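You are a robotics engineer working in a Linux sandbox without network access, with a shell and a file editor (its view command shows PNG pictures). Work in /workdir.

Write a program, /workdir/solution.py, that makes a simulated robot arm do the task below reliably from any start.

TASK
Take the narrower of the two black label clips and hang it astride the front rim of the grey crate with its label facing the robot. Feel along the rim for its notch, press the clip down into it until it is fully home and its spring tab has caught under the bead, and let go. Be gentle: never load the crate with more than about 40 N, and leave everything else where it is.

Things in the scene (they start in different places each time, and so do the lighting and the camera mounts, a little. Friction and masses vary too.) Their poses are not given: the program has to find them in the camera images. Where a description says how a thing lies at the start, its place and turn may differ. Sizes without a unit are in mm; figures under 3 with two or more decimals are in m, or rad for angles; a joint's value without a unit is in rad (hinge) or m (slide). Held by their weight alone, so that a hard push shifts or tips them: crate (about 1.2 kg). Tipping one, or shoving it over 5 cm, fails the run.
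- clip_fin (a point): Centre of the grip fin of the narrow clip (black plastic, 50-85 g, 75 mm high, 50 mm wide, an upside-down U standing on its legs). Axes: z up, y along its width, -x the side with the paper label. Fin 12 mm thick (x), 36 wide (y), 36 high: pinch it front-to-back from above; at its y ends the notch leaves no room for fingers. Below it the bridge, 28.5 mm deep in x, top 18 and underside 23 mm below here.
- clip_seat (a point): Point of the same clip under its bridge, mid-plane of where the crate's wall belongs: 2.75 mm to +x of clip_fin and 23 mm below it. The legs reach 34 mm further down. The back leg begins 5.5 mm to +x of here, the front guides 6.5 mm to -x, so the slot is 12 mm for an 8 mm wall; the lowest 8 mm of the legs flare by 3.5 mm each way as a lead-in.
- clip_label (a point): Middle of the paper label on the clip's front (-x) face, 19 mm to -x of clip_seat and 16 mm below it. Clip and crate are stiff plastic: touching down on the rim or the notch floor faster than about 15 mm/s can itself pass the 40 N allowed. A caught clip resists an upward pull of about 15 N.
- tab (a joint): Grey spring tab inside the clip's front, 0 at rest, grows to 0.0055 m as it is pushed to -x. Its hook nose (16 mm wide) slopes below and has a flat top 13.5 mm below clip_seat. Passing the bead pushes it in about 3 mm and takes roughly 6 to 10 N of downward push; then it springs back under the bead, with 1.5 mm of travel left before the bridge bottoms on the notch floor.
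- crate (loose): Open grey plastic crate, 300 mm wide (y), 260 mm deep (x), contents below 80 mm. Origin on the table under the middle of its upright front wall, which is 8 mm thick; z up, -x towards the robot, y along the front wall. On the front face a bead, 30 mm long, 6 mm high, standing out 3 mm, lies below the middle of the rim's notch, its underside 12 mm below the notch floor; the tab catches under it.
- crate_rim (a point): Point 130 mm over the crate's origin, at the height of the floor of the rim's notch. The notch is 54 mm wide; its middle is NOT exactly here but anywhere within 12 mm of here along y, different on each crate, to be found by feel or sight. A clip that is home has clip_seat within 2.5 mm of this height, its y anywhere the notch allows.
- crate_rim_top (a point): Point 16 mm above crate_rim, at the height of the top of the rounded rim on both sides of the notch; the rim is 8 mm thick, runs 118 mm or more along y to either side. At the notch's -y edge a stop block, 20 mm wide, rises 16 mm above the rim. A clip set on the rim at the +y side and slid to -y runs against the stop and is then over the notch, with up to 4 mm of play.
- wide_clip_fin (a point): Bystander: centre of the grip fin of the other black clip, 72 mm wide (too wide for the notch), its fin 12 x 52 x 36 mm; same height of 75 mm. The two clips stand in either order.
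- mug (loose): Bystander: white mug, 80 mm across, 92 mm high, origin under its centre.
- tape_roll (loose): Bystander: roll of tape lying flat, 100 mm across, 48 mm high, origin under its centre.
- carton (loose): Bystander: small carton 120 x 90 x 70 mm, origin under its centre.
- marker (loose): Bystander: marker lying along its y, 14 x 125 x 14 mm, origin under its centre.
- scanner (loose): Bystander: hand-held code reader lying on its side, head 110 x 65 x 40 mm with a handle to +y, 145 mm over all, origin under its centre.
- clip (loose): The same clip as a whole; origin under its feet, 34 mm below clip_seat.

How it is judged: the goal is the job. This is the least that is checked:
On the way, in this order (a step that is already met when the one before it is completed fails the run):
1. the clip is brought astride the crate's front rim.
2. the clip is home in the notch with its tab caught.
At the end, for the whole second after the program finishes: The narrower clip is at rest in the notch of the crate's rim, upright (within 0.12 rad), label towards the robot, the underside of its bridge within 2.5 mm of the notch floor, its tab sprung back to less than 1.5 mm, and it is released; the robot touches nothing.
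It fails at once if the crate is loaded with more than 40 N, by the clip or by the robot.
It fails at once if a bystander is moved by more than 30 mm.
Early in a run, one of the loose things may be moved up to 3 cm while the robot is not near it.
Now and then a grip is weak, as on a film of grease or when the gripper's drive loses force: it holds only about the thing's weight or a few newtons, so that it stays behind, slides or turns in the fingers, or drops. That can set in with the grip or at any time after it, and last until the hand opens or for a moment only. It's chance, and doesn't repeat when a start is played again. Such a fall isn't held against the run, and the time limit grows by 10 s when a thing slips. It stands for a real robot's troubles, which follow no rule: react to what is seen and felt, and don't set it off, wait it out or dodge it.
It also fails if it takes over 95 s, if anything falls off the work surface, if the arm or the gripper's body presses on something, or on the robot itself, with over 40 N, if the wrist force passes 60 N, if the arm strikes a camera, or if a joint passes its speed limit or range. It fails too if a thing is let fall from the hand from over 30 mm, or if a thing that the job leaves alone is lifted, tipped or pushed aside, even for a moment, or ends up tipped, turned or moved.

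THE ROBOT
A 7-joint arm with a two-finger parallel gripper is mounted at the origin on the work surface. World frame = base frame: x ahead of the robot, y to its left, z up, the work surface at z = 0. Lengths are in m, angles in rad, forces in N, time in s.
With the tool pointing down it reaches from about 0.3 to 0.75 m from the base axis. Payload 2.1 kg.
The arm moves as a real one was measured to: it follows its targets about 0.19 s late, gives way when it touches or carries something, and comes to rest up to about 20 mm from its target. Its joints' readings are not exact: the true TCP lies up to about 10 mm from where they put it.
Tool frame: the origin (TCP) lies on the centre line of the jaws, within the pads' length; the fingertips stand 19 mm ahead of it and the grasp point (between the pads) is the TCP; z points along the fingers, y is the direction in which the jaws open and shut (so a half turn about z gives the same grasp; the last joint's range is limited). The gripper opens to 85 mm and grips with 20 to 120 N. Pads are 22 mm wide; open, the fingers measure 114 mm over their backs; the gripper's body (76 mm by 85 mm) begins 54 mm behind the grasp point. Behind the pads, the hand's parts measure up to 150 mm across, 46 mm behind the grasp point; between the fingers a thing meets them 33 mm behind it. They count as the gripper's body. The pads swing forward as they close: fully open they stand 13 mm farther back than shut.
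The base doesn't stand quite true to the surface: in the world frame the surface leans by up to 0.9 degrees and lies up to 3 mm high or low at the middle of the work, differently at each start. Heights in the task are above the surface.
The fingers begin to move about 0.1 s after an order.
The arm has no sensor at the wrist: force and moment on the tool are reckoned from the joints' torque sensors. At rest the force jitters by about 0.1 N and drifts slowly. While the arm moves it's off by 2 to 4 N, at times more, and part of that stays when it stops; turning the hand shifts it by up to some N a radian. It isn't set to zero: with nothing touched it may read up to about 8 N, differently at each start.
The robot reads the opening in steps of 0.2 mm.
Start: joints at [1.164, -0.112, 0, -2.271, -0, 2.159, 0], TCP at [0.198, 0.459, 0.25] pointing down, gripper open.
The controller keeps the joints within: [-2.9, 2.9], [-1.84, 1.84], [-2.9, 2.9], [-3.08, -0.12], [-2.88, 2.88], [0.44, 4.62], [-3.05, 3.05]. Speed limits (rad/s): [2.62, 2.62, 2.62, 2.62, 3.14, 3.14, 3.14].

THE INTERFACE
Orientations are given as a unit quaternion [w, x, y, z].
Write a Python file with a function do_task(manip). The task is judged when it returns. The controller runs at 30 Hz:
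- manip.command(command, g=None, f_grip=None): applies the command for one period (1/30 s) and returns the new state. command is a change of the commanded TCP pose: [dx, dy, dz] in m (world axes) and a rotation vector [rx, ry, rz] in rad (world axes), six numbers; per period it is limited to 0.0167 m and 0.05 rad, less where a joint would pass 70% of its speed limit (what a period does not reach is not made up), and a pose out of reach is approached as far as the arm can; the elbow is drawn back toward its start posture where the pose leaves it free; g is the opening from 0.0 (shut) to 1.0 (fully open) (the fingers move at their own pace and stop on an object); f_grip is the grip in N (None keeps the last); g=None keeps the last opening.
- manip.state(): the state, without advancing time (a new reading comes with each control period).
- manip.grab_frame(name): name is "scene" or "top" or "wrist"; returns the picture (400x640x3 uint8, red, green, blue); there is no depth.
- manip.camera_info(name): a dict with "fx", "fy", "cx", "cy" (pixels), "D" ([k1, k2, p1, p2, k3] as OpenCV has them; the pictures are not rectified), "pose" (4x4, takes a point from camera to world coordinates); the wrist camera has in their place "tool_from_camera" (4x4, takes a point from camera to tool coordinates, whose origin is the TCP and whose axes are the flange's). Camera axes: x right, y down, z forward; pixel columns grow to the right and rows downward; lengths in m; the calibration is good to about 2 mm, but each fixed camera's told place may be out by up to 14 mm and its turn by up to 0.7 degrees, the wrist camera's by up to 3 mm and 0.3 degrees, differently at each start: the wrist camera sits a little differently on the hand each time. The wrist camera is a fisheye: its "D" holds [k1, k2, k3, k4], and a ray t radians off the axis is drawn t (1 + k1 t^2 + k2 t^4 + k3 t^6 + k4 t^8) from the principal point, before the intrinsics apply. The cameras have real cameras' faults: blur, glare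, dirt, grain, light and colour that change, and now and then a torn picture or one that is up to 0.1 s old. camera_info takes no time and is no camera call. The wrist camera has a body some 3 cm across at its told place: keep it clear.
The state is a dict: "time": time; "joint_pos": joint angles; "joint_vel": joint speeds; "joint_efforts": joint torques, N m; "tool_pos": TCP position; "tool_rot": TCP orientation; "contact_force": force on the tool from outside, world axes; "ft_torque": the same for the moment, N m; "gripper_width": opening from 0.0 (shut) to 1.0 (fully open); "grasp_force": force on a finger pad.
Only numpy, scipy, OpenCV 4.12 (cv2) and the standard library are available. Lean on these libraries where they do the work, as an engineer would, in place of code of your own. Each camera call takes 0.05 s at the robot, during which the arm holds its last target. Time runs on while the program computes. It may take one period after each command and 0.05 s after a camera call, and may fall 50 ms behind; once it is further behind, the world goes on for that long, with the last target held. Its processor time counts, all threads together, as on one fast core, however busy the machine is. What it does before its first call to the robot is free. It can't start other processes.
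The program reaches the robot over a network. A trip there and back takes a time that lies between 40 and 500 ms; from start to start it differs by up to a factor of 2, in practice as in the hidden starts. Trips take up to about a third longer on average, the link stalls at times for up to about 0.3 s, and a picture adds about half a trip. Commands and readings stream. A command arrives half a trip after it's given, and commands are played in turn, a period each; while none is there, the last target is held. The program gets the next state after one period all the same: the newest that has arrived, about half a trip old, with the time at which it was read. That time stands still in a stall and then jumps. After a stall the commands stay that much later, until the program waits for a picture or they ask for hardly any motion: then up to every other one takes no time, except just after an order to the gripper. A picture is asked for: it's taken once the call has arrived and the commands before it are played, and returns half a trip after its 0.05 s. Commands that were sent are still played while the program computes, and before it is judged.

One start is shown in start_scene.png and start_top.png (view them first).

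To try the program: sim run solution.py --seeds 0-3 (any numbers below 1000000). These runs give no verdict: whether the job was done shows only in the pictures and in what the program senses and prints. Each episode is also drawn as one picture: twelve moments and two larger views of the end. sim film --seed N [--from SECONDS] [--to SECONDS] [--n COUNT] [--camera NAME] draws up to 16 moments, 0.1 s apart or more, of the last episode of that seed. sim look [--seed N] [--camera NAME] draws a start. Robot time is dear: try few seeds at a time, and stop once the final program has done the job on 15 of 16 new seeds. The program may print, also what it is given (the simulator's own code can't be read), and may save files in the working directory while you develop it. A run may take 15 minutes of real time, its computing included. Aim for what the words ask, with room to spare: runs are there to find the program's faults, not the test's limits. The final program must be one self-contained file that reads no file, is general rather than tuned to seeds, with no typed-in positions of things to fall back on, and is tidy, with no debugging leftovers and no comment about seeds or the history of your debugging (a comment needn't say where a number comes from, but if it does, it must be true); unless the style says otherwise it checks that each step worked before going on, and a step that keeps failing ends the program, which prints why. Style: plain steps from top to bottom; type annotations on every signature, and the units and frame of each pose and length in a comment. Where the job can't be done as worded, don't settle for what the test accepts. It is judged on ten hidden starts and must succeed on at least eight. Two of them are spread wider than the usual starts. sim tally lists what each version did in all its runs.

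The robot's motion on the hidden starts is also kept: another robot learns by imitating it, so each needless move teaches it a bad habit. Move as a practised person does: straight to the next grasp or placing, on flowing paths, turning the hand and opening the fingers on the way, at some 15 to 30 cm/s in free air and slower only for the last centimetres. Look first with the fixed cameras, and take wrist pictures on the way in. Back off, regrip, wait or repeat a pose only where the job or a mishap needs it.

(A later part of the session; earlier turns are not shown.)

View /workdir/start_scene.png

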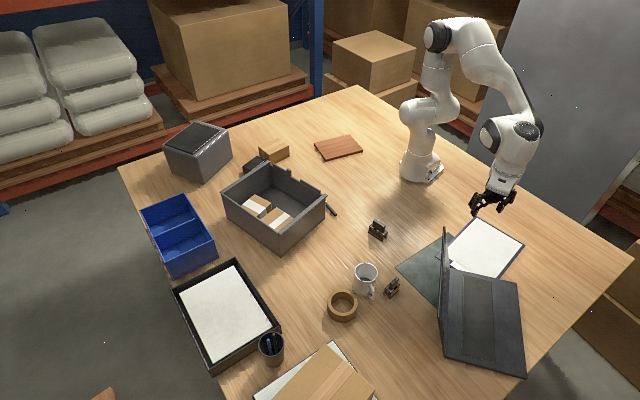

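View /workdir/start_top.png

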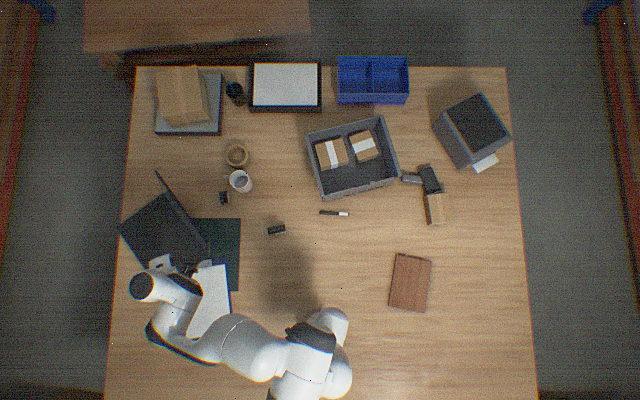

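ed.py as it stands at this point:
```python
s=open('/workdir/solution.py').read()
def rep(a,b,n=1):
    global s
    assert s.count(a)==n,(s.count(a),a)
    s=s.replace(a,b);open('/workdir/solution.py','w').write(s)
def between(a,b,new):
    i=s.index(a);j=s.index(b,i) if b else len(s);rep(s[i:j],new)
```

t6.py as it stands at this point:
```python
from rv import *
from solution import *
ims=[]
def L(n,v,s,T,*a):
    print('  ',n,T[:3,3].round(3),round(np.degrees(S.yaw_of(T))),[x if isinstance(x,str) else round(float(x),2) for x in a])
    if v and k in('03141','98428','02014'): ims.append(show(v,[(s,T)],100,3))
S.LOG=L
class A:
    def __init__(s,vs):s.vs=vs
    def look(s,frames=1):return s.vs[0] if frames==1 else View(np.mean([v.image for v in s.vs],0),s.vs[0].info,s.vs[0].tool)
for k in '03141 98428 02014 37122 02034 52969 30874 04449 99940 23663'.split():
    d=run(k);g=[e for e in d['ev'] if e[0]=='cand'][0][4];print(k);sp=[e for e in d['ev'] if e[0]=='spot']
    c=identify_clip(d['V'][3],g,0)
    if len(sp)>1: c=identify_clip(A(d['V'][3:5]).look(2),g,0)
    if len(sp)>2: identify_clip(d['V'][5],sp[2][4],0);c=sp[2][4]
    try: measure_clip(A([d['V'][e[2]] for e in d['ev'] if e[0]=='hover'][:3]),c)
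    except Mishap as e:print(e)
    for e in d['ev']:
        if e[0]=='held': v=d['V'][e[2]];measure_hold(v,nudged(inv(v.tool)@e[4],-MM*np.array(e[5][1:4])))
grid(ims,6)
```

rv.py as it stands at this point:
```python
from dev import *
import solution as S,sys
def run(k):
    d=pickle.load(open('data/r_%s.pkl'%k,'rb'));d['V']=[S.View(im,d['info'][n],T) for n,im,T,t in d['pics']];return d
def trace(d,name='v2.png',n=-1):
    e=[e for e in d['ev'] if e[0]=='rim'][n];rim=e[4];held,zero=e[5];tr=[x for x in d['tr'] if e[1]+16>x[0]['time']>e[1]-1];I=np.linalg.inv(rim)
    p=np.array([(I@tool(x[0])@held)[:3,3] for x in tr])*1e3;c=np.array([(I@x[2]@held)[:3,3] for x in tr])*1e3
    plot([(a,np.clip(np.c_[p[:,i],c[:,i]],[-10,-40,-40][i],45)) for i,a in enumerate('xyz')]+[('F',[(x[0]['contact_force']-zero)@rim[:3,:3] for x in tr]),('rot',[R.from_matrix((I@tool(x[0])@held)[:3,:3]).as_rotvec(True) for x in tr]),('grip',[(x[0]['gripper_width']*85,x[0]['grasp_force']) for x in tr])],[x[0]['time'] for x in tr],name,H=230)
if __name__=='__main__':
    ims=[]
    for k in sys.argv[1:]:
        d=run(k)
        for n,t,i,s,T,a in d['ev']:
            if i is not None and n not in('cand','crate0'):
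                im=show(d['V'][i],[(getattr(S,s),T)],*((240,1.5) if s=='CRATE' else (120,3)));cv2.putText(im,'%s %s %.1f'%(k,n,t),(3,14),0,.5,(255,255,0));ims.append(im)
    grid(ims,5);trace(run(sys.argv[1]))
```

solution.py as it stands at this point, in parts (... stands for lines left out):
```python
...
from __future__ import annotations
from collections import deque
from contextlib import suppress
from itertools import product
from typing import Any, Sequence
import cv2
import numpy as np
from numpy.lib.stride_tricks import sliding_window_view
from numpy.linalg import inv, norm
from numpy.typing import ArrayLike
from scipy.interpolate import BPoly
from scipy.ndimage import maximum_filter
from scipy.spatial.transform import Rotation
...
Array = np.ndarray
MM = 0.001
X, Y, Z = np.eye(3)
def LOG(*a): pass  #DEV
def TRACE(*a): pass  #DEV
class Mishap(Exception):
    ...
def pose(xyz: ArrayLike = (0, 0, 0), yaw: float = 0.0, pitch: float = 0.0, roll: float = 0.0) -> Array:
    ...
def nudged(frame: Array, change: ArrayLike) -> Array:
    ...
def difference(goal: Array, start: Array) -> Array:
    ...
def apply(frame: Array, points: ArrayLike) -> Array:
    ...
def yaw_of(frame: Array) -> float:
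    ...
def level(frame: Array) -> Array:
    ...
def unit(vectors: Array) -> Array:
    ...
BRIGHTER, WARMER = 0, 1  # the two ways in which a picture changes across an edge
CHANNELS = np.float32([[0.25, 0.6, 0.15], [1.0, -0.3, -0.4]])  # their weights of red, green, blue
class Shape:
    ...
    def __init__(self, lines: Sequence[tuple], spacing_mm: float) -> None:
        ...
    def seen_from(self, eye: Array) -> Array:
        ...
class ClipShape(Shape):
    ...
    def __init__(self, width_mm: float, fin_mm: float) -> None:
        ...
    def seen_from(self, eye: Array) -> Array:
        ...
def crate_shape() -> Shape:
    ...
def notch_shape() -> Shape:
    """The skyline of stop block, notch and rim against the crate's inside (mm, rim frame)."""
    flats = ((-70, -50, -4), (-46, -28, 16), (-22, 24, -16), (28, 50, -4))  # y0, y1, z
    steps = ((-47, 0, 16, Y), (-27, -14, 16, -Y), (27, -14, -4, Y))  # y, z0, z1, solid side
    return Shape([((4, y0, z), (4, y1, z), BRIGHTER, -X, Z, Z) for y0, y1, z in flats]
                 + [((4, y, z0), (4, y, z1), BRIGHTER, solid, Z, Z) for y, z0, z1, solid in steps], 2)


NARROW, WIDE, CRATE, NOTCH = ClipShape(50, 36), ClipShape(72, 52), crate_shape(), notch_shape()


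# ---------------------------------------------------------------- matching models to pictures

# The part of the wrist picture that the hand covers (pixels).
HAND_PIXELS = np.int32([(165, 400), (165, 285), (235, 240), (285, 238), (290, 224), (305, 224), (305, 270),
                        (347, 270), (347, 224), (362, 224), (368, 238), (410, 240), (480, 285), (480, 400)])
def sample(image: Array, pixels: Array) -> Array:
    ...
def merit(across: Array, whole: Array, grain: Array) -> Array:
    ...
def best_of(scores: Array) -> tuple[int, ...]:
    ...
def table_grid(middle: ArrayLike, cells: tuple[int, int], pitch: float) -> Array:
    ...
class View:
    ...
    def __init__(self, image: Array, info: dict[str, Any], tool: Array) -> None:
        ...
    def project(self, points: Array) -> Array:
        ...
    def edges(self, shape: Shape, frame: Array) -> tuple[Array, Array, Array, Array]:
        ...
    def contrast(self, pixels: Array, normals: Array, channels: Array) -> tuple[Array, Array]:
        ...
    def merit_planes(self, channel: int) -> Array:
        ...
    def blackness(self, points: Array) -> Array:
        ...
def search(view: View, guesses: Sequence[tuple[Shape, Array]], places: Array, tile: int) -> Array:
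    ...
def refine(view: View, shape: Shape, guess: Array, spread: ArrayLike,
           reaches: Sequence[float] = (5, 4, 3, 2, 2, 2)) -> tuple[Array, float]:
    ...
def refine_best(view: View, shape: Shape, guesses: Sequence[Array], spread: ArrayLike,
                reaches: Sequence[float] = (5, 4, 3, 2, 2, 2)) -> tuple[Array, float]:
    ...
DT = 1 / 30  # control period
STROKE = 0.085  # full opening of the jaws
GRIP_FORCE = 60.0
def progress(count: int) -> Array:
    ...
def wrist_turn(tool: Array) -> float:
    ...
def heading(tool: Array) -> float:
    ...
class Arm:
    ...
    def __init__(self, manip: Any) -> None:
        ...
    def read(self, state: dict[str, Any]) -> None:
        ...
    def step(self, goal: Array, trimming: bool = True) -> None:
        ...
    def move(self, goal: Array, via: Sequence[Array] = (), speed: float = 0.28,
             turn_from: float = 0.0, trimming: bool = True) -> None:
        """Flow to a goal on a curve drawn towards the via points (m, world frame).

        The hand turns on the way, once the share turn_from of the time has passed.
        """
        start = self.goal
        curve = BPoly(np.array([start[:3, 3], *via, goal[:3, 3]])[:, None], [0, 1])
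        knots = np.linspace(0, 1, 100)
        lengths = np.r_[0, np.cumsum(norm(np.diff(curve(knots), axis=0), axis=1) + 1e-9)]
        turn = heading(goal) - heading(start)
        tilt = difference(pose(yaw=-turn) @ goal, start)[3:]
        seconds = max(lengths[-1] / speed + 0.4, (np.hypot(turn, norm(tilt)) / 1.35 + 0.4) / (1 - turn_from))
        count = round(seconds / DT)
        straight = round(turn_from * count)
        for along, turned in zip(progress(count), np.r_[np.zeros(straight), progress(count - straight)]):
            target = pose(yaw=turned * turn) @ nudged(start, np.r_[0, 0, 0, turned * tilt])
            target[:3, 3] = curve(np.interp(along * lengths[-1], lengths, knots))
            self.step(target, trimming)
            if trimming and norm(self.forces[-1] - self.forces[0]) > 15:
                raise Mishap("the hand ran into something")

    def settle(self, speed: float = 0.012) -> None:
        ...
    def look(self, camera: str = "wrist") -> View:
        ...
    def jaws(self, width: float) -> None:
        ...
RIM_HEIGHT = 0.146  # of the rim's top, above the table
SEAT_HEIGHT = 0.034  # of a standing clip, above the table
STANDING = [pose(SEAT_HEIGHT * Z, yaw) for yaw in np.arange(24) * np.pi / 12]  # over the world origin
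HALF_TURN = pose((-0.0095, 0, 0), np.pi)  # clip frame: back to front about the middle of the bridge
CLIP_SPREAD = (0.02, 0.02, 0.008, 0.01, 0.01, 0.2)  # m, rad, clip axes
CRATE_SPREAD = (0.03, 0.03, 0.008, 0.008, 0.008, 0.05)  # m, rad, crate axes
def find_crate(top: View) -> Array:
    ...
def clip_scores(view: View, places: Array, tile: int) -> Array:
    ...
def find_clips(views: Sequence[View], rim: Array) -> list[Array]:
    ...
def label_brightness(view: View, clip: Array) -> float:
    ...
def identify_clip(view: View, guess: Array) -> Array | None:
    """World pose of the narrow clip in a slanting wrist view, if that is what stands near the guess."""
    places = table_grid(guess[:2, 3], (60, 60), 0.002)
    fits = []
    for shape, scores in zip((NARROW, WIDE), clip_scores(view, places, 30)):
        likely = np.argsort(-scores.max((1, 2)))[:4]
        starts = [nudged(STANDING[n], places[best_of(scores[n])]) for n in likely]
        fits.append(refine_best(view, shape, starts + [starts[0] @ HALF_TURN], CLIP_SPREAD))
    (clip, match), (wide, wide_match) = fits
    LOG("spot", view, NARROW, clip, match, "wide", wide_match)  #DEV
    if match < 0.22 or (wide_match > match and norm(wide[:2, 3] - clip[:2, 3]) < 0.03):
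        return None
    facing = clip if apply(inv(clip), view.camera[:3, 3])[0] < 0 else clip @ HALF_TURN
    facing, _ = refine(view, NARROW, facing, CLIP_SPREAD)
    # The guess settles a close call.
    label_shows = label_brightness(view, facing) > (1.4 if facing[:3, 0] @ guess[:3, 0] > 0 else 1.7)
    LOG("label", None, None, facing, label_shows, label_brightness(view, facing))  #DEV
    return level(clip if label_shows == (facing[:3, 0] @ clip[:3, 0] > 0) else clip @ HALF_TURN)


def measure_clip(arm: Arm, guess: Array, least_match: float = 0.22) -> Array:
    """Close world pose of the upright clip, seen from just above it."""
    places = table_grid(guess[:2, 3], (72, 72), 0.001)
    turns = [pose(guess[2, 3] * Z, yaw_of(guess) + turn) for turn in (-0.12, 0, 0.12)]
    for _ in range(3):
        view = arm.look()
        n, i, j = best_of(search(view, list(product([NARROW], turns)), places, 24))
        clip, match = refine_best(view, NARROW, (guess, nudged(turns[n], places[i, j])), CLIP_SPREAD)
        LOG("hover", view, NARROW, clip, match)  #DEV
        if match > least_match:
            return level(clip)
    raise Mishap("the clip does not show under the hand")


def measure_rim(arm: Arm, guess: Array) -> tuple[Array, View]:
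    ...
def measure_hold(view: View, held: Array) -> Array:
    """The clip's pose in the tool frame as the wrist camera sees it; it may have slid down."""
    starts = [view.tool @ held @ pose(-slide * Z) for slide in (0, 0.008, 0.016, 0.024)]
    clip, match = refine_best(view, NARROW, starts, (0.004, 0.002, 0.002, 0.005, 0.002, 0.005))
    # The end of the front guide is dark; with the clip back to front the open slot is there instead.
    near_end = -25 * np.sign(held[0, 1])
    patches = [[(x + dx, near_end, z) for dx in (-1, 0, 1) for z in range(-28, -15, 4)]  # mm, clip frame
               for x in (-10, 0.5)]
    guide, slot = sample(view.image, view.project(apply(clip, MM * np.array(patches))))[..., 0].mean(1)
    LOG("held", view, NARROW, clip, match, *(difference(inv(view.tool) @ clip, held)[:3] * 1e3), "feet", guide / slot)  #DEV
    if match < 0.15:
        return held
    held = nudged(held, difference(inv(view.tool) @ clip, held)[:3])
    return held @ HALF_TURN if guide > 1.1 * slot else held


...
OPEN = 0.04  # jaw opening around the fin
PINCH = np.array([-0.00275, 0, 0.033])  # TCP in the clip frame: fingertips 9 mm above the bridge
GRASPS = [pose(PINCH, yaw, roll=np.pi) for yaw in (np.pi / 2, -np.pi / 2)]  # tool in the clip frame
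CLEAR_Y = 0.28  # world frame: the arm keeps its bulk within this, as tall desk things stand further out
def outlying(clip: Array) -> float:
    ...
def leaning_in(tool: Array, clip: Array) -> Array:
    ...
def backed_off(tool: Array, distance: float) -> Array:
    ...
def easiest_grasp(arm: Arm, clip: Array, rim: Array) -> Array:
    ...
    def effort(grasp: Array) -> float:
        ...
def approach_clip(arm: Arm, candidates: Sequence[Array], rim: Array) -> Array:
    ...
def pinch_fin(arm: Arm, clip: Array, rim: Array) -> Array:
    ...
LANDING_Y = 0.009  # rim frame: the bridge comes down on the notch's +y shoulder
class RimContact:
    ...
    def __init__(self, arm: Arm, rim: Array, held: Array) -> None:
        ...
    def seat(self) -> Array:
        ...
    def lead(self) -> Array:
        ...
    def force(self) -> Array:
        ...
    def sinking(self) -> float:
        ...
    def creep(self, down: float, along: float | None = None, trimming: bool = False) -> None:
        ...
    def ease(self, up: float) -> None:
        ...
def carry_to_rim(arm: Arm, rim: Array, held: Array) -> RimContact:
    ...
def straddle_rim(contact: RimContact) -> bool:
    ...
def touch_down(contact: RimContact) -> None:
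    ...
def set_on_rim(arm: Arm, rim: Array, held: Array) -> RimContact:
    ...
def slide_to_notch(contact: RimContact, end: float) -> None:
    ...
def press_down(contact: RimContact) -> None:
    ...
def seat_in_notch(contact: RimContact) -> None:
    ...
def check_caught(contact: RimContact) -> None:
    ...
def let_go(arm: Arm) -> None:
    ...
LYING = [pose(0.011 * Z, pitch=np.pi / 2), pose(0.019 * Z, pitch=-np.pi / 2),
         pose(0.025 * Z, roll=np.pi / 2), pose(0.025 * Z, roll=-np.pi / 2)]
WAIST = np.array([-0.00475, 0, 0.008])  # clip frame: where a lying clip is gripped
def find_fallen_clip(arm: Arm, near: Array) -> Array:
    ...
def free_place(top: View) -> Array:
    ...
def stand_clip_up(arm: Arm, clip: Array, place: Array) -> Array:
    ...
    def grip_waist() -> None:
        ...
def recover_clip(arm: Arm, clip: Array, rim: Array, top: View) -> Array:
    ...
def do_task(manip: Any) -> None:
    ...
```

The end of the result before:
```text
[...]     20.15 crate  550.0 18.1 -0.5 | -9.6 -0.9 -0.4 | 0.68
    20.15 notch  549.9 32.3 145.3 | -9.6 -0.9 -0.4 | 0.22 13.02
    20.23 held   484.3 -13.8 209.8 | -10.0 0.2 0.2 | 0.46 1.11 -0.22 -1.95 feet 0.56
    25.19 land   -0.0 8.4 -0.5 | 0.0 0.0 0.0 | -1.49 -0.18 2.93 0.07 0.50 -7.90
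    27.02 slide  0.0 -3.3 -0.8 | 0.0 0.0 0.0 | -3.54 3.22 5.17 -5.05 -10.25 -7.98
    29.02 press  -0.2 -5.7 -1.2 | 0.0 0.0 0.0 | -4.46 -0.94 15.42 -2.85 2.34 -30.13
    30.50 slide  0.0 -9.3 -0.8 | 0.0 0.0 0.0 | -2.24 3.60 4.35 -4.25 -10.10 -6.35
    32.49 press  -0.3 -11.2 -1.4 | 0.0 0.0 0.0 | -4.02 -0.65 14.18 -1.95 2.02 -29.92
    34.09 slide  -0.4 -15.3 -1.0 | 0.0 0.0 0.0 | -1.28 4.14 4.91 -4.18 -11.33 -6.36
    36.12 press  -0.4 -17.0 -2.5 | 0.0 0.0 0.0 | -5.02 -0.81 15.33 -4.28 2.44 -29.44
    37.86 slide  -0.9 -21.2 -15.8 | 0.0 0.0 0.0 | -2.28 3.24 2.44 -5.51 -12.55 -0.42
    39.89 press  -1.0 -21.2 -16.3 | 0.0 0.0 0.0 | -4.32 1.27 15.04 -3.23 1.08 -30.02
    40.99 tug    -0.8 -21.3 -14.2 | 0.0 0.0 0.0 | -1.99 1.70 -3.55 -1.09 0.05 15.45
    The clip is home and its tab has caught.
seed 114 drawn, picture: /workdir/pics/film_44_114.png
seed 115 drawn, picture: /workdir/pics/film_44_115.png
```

```bash
cd /workdir; sed -i "s/n not in('cand','crate0')/n not in('cand','crate0','crate')/" rv.py; python3 rv.py 55825 82404 29936; cp v.png v3.png; python3 - <<'E'
from rv import *
d=run('03141');grid([show(d['V'][i],[(S.NARROW,T)],150,4) for n,t,i,s,T,a in d['ev'] if n in('spot','hover')][:6],3)
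d=run('98428')
for s,g,c,t in d['tr'][-24::2]:print(s['time'],s['tool_pos'].round(3),s['joint_vel'].round(2),s['contact_force'].round(1),s['grasp_force'],s['gripper_width'])
print(np.abs([x[0]['joint_vel'] for x in d['tr']]).max(0))
E
```

View /workdir/v3.png

View /workdir/v.png

```text
6.625 [0.396 0.407 0.079] [-0.1   0.08  0.11  0.01 -0.    0.08 -0.03] [-0.6 -1.2  2.4] 0.0 0.4699765807962529
6.7 [0.396 0.407 0.078] [-0.1   0.03  0.1   0.01 -0.    0.04 -0.03] [-0.1 -0.2  2.1] 0.0 0.4699765807962529
6.7667 [0.397 0.408 0.077] [-0.1   0.    0.09  0.02  0.    0.03 -0.03] [-0.8 -0.6  1.6] 0.0 0.4699765807962529
6.8333 [0.397 0.408 0.078] [-0.11 -0.    0.09  0.02  0.    0.02 -0.04] [-0.6 -0.8  1.2] 0.0 0.4699765807962529
6.9 [0.398 0.409 0.079] [-0.1  -0.    0.09  0.02  0.    0.02 -0.03] [-0.7 -0.7  1.1] 0.0 0.4638992974238876
6.9667 [0.399 0.409 0.079] [-0.09  0.    0.08  0.01  0.    0.01 -0.01] [-1.4 -1.5  1. ] 0.0 0.3585597189695551
7.0333 [0.4   0.409 0.079] [-0.08  0.    0.07  0.01  0.    0.01 -0.  ] [-1.7 -1.2  0.8] 0.0 0.24106557377049181
7.1 [0.4   0.409 0.079] [-0.07 -0.03  0.07  0.02 -0.   -0.05 -0.  ] [-5.  -6.2 18.1] 49.117764830589294 0.1296487119437939
7.1667 [0.4  0.41 0.08] [-0.07  0.01  0.07  0.01 -0.02 -0.    0.  ] [-1.2 -1.   0.5] 58.94651412963867 0.12762295081967212
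7.225 [0.4  0.41 0.08] [-0.07  0.01  0.07 -0.   -0.03 -0.    0.  ] [-1.5 -1.   0.7] 58.948615193367004 0.12762295081967212
7.3 [0.4  0.41 0.08] [-0.06  0.    0.06  0.   -0.03  0.   -0.  ] [-1.4 -1.2  2.2] 59.11194562911987 0.12762295081967212
7.3583 [0.4  0.41 0.08] [-0.06  0.    0.06  0.   -0.03  0.   -0.  ] [-1.7 -1.2  3. ] 59.200045466423035 0.12762295081967212
[0.47955063 0.67812557 0.82535047 0.69610858 1.03062208 0.6013946
 2.18952681]
```

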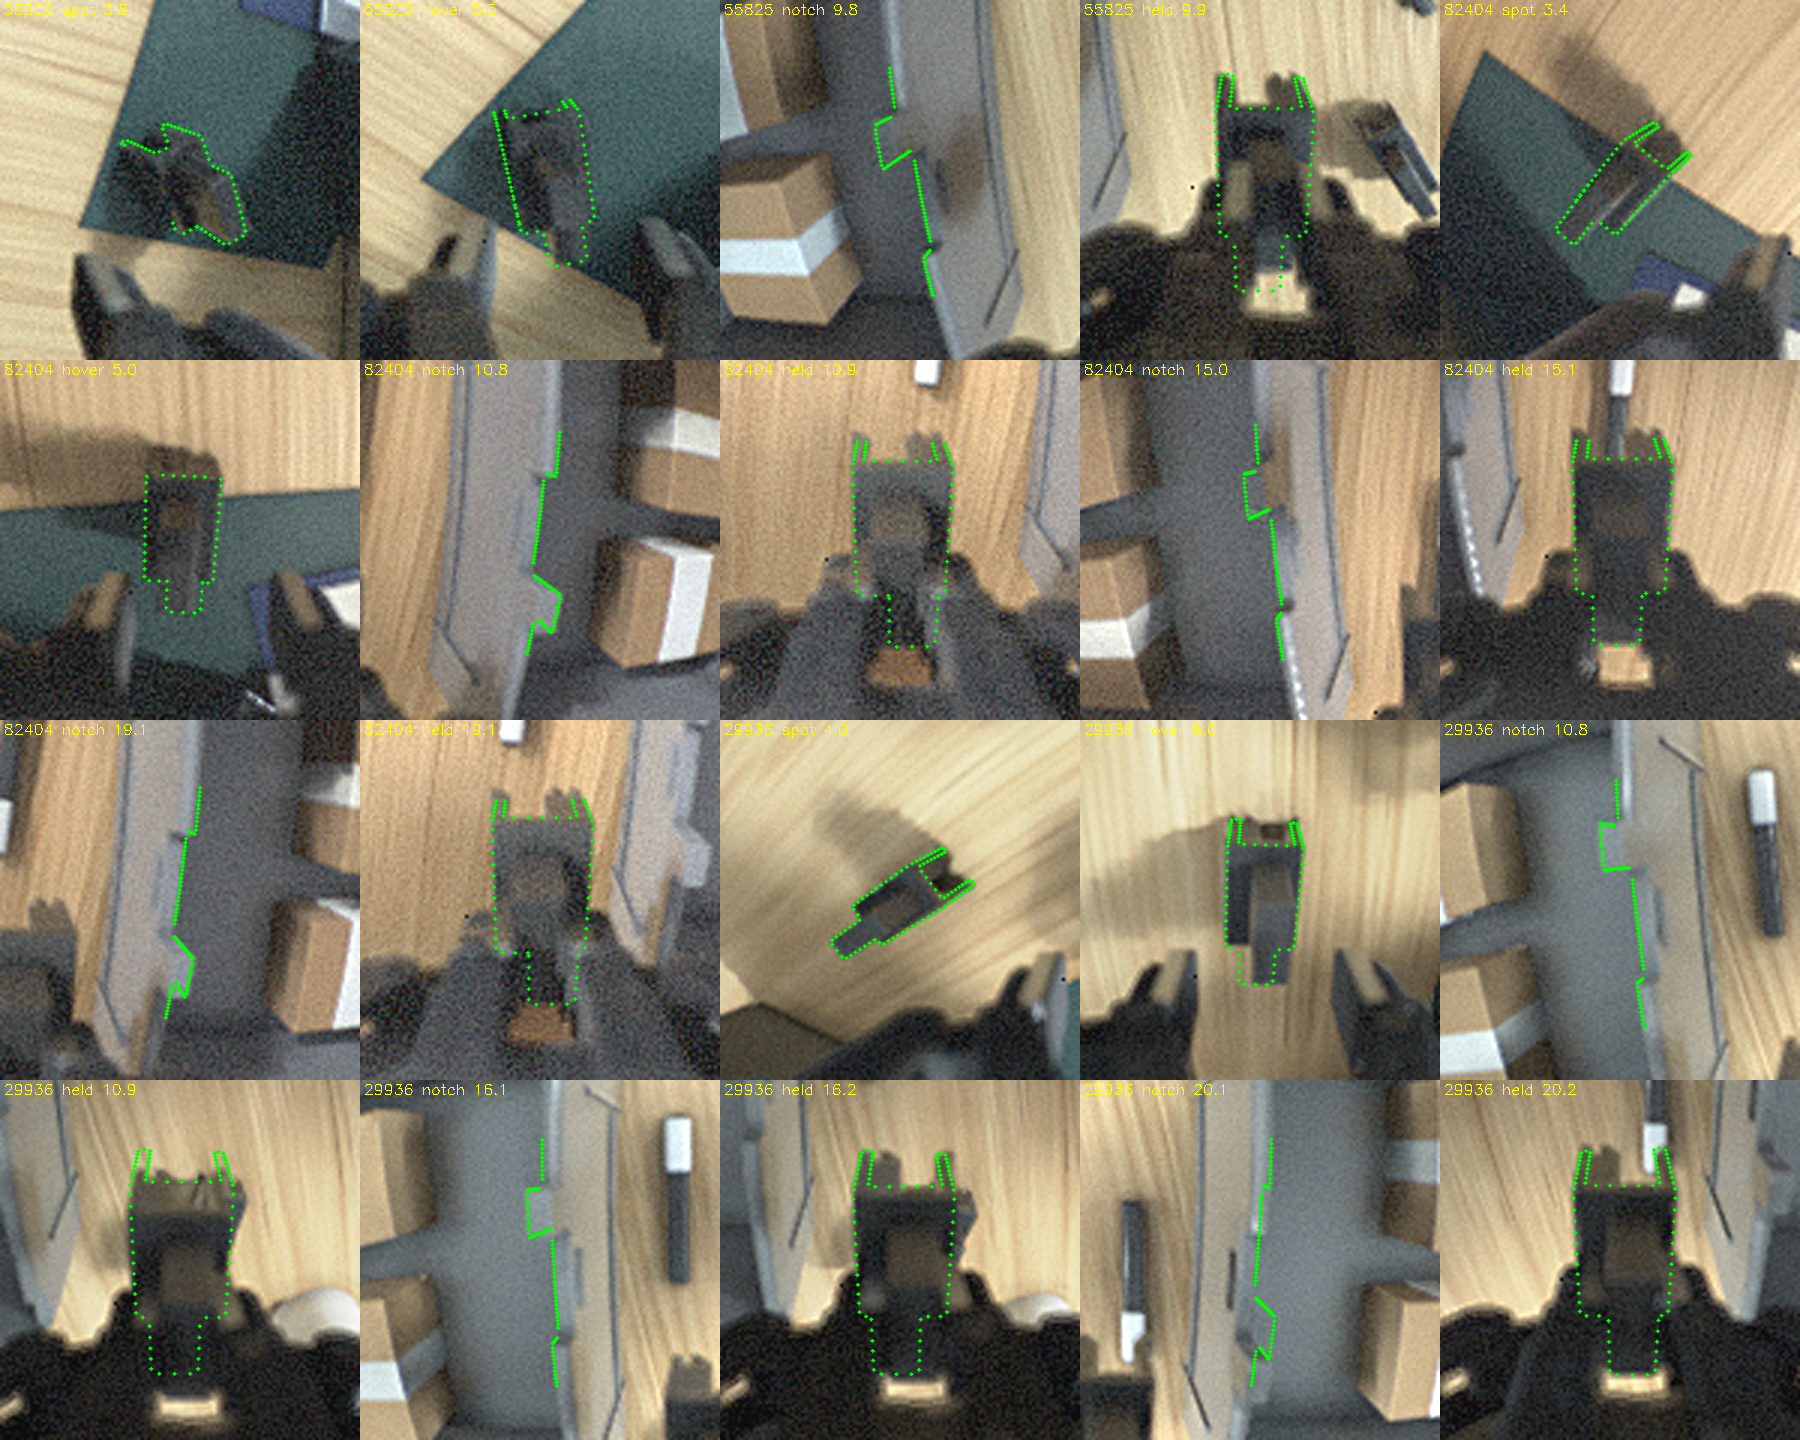

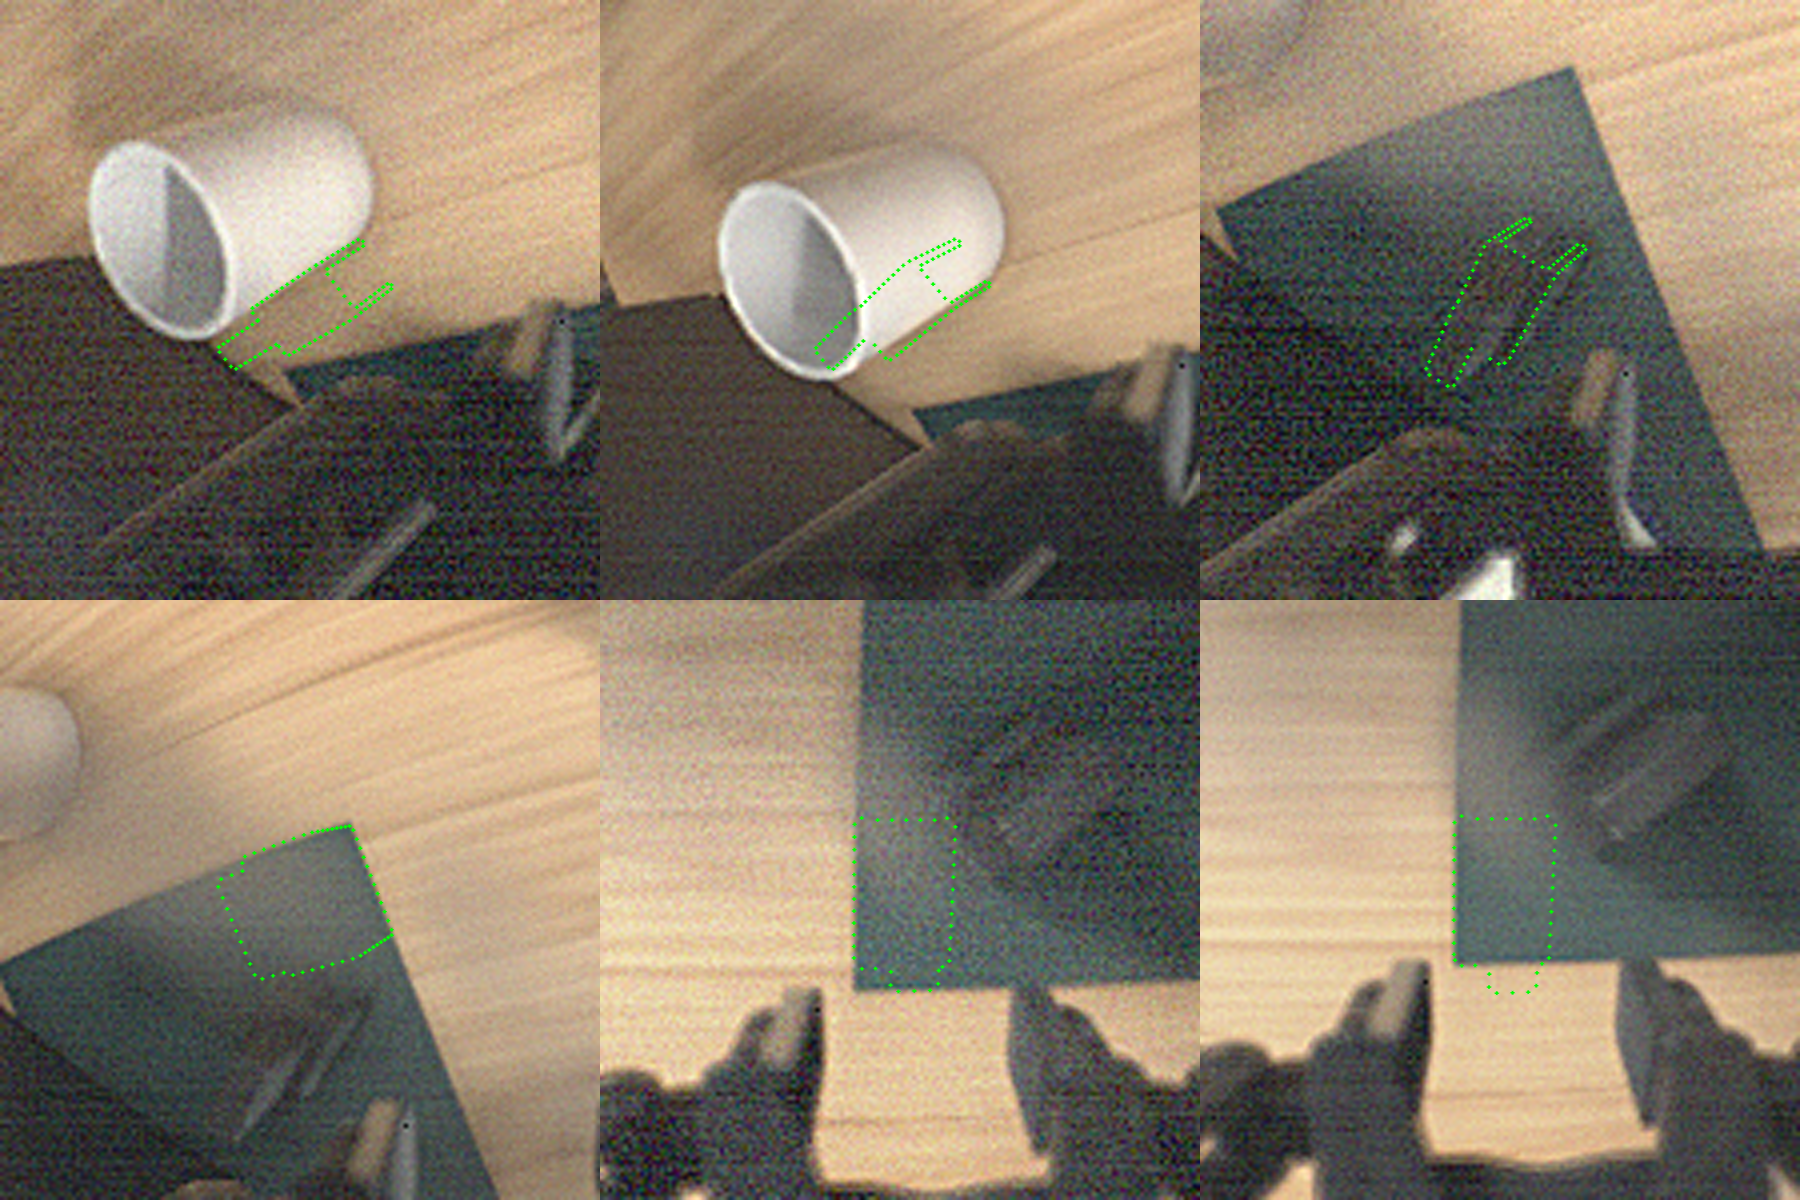

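```bash
cd /workdir; python3 - <<'E'
from ed import *
between('    match = view.contrast(pixels[:, None]','    return frame, float(match)','''    merits = view.contrast(pixels[:, None], normals, channels)[1][:, 0]
    match = merits.sum() / (len(merits) + 5)
    if isinstance(shape, ClipShape):  # a clip is closed all round and black inside, unlike a corner of the mat
        match -= 0.6 * norm((merits - merits.mean()) @ normals) / len(merits)
        match *= 0.5 + 0.5 * view.blackness(apply(frame, shape.core)).mean()
''')
between('    facing = clip if','def measure_clip','''    clip = clip if clip[:3, 0] @ guess[:3, 0] > 0 else clip @ HALF_TURN
    towards_front = -unit(apply(inv(clip), view.camera[:3, 3]))[0]
    if abs(towards_front) < 0.25:
        return level(clip)  # edge-on from here, so face-on from the start pose: the guess knows the side
    facing, _ = refine(view, NARROW, clip if towards_front > 0 else clip @ HALF_TURN, CLIP_SPREAD)
    brightness = label_brightness(view, facing)
    LOG("label", None, None, facing, towards_front, brightness)  #DEV
    as_guessed = brightness > 1.4 if towards_front > 0 else brightness < 1.7
    return level(clip if as_guessed else clip @ HALF_TURN)


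''')
rep('''        LOG("hover"''','''        if match < 0.5:  # a faint outline tells little about its distance
            start = nudged(clip, (guess[2, 3] - clip[2, 3]) * Z)
            clip, _ = refine(view, NARROW, start, (0.02, 0.02, 0.002, 0.005, 0.005, 0.2))
        LOG("hover"''')
between('    # The end of the front guide','    LOG("held"','''    # The end of the front guide looks like the legs' ends; back to front, the open slot is there instead.
    near_end = -25 * np.sign(held[0, 1])
    patches = [[(x + dx, near_end, z) for dx in (-0.5, 0.5) for z in range(-26, -11, 3)]  # mm, clip frame
               for x in (-17, 7.5, -10, 0.5)]
    colours = sample(view.image, view.project(apply(clip, MM * np.array(patches)))).mean(1)
    guide, slot = norm(colours[2:] - colours[:2].mean(0), axis=1) + 10
''')
rep('guide > 1.1 * slot','guide > 1.5 * slot')
between('    """The skyline','NARROW, WIDE, CRATE','''    """The skyline of stop block, notch and rim (mm, rim frame).

    The wall's top is brighter than the crate's inside, and its front is warm with the table's light.
    """
    flats = ((-70, -50, -4), (-46, -28, 16), (-22, 24, -16), (28, 50, -4))  # y0, y1, z
    steps = ((-47, 0, 16, Y), (-27, -14, 16, -Y), (27, -14, -4, Y))  # y, z0, z1, solid side
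    lines = []
    for x, channel, rising in ((4, BRIGHTER, -X), (-4, WARMER, -Z)):
        lines += [((x, y0, z), (x, y1, z), channel, rising, Z, Z) for y0, y1, z in flats]
        lines += [((x, y, z0), (x, y, z1), channel, solid, Z, Z) for y, z0, z1, solid in steps]
    return Shape(lines, 2)


''')
rep('norm(self.forces[-1] - self.forces[0]) > 15','norm(self.forces[-1] - np.median(self.forces, 0)) > 15')
rep('0.8 * abs(wrist_turn','0.9 * abs(wrist_turn')
E
cat > t6.py <<'E'
from rv import *
from solution import *
def L(n,v,s,T,*a):
    if n!='crate':print('  ',n,T[:3,3].round(3),round(np.degrees(S.yaw_of(T))),[x if isinstance(x,str) else round(float(x),2) for x in a])
S.LOG=L
class A:
    def __init__(s,v):s.v=v
    def look(s,frames=1):return s.v
S.LOOKS=((1,-1),)
for k in sys.argv[1:] or [f[7:12] for f in sorted(glob.glob('data/r_*'))]:
    d=run(k);gs=[e[4] for e in d['ev'] if e[0]=='cand'];print(k);n=0
    for e in d['ev']:
        v=e[2] is not None and d['V'][e[2]]
        if e[0]=='spot': c=identify_clip(v,min(gs,key=lambda g:norm(g[:2,3]-e[4][:2,3])),0)
        if e[0]=='hover' and n<2: n+=1;T=e[4].copy();T[2,3]=.034;measure_clip(A(v),level(T))
        if e[0]=='crate': measure_rim(A(v),level(e[4])@pose(.146*Z))
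        if e[0]=='held': measure_hold(v,nudged(inv(v.tool)@e[4],-MM*np.array(e[5][1:4])))
E
OPENBLAS_NUM_THREADS=1 python3 t6.py
```

```text
02014
   spot [0.44  0.444 0.034] 74 [0.52, 'wide', 0.35]
   label [0.442 0.44  0.041] 72 [0.5, 3.28]
   hover [0.442 0.444 0.037] 71 [0.53]
   notch [ 0.554 -0.16   0.148] -15 [0.57, 13.77]
   held [ 0.503 -0.142  0.211] -15 [0.34, -0.47, 0.29, -1.08, 'feet', 0.14]
02034
   spot [0.559 0.268 0.034] 67 [0.39, 'wide', 0.31]
   label [0.559 0.267 0.036] 66 [0.44, 2.2]
   hover [0.561 0.263 0.041] 66 [0.5]
   notch [ 0.599 -0.153  0.146] -1 [0.44, 11.47]
   held [ 0.536 -0.151  0.21 ] -2 [0.37, -0.66, 0.93, -0.62, 'feet', 0.34]
03141
   spot [0.535 0.466 0.034] 42 [0.03, 'wide', 0.06]
   label [0.535 0.462 0.036] 41 [-0.35, 0.58]
   spot [0.518 0.503 0.034] 18 [0.09, 'wide', 0.07]
   spot [0.367 0.39  0.034] -136 [0.23, 'wide', 0.26]
   spot [0.367 0.39  0.034] -135 [0.3, 'wide', 0.29]
   hover [0.415 0.348 0.034] -88 [0.14]
   hover [0.423 0.347 0.034] -88 [0.18]
04449
   spot [0.511 0.162 0.034] 89 [0.67, 'wide', 0.43]
   label [0.508 0.158 0.039] -93 [-0.46, 1.06]
   hover [0.506 0.161 0.035] 87 [0.7]
   notch [ 0.528 -0.11   0.146] -6 [0.47, -9.99]
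   held [ 0.454 -0.117  0.212] -7 [0.35, -0.56, 0.32, -0.83, 'feet', 0.22]
23663
   spot [0.486 0.261 0.034] -92 [0.76, 'wide', 0.39]
   label [0.486 0.268 0.033] 88 [0.47, 1.19]
   hover [0.488 0.259 0.037] -90 [0.76]
   notch [ 0.597 -0.124  0.152] -13 [0.57, 5.13]
   held [ 0.522 -0.066  0.208] -15 [0.37, -1.54, 1.01, -0.15, 'feet', 0.31]
29936
   spot [0.549 0.444 0.034] 179 [0.55, 'wide', 0.5]
   hover [0.562 0.442 0.032] -2 [0.48]
   notch [0.55  0.011 0.147] -10 [0.53, -6.88]
   held [0.493 0.083 0.209] -12 [0.3, -8.58, 4.36, -1.73, 'feet', 0.78]
   notch [0.55  0.011 0.144] -10 [0.5, -6.09]
   held [0.497 0.056 0.21 ] -8 [0.29, 0.82, 0.18, -0.43, 'feet', 1.43]
   notch [0.546 0.011 0.145] -10 [0.37, -8.81]
   held [ 0.484 -0.014  0.21 ] -10 [0.4, 1.1, -0.23, -1.95, 'feet', 0.15]
30874
   spot [0.522 0.23  0.034] 77 [0.46, 'wide', 0.33]
   label [0.523 0.23  0.032] 77 [0.43, 2.76]
   hover [0.522 0.226 0.035] 77 [0.78]
   notch [ 0.622 -0.165  0.148] 4 [0.42, -8.25]
   held [ 0.56  -0.191  0.211] 2 [0.39, -0.97, 0.77, -0.49, 'feet', 0.15]
37122
   spot [0.438 0.209 0.035] -57 [0.42, 'wide', 0.32]
   label [0.435 0.21  0.041] -58 [-0.39, 2.42]
   hover [0.432 0.21  0.038] -56 [0.79]
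   notch [ 0.61  -0.16   0.154] -16 [0.63, 7.96]
   held [ 0.555 -0.108  0.208] -17 [0.4, -0.79, 0.25, -1.14, 'feet', 0.11]
52969
   spot [0.524 0.357 0.034] -82 [0.31, 'wide', 0.19]
   label [0.524 0.361 0.034] 94 [-0.36, 1.08]
   hover [0.526 0.351 0.036] -86 [0.69]
   notch [ 0.644 -0.119  0.152] 17 [0.36, -1.15]
   held [ 0.55  -0.07   0.203] 15 [0.43, -0.78, 2.68, 6.52, 'feet', 0.23]
55825
   spot [0.414 0.371 0.034] -48 [0.48, 'wide', 0.32]
   label [0.409 0.371 0.042] 135 [0.37, 0.75]
   hover [0.412 0.364 0.034] -41 [0.39]
   notch [0.589 0.055 0.151] -5 [0.43, 7.39]
   held [0.495 0.075 0.203] -6 [0.33, 6.56, 2.62, 1.59, 'feet', 0.16]
75577
   spot [0.46  0.435 0.034] -97 [0.62, 'wide', 0.35]
   label [0.461 0.444 0.031] 83 [-0.56, 1.05]
   hover [0.463 0.436 0.031] -97 [0.7]
   notch [ 0.486 -0.186  0.146] 13 [0.57, 10.55]
   held [ 0.399 -0.166  0.212] 11 [0.41, -0.95, -0.5, -1.2, 'feet', 0.57]
82404
   spot [0.328 0.348 0.034] -4 [0.47, 'wide', 0.43]
   hover [0.322 0.345 0.034] 175 [0.46]
   notch [ 0.515 -0.145  0.149] 8 [0.48, 5.45]
   held [ 0.42  -0.186  0.209] 9 [0.32, -0.36, -2.55, -1.39, 'feet', 5.28]
   notch [ 0.519 -0.14   0.145] 8 [0.46, 8.05]
   held [ 0.448 -0.121  0.214] 7 [0.4, 0.09, 0.07, -0.56, 'feet', 0.52]
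   notch [ 0.516 -0.145  0.148] 8 [0.54, 5.28]
   held [ 0.459 -0.177  0.21 ] 10 [0.35, -0.43, 0.05, -0.27, 'feet', 4.08]
98428
   spot [0.4   0.42  0.034] 27 [0.44, 'wide', 0.4]
   hover [0.404 0.412 0.041] 30 [0.53]
99940
   spot [0.508 0.316 0.034] -139 [0.64, 'wide', 0.38]
   label [0.513 0.32  0.035] 38 [0.5, 1.05]
   hover [0.507 0.311 0.037] -143 [0.75]
   notch [ 0.532 -0.021  0.149] 11 [0.45, 11.04]
   held [ 0.468 -0.076  0.212] 10 [0.33, 0.61, 1.8, -0.51, 'feet', 0.13]
```

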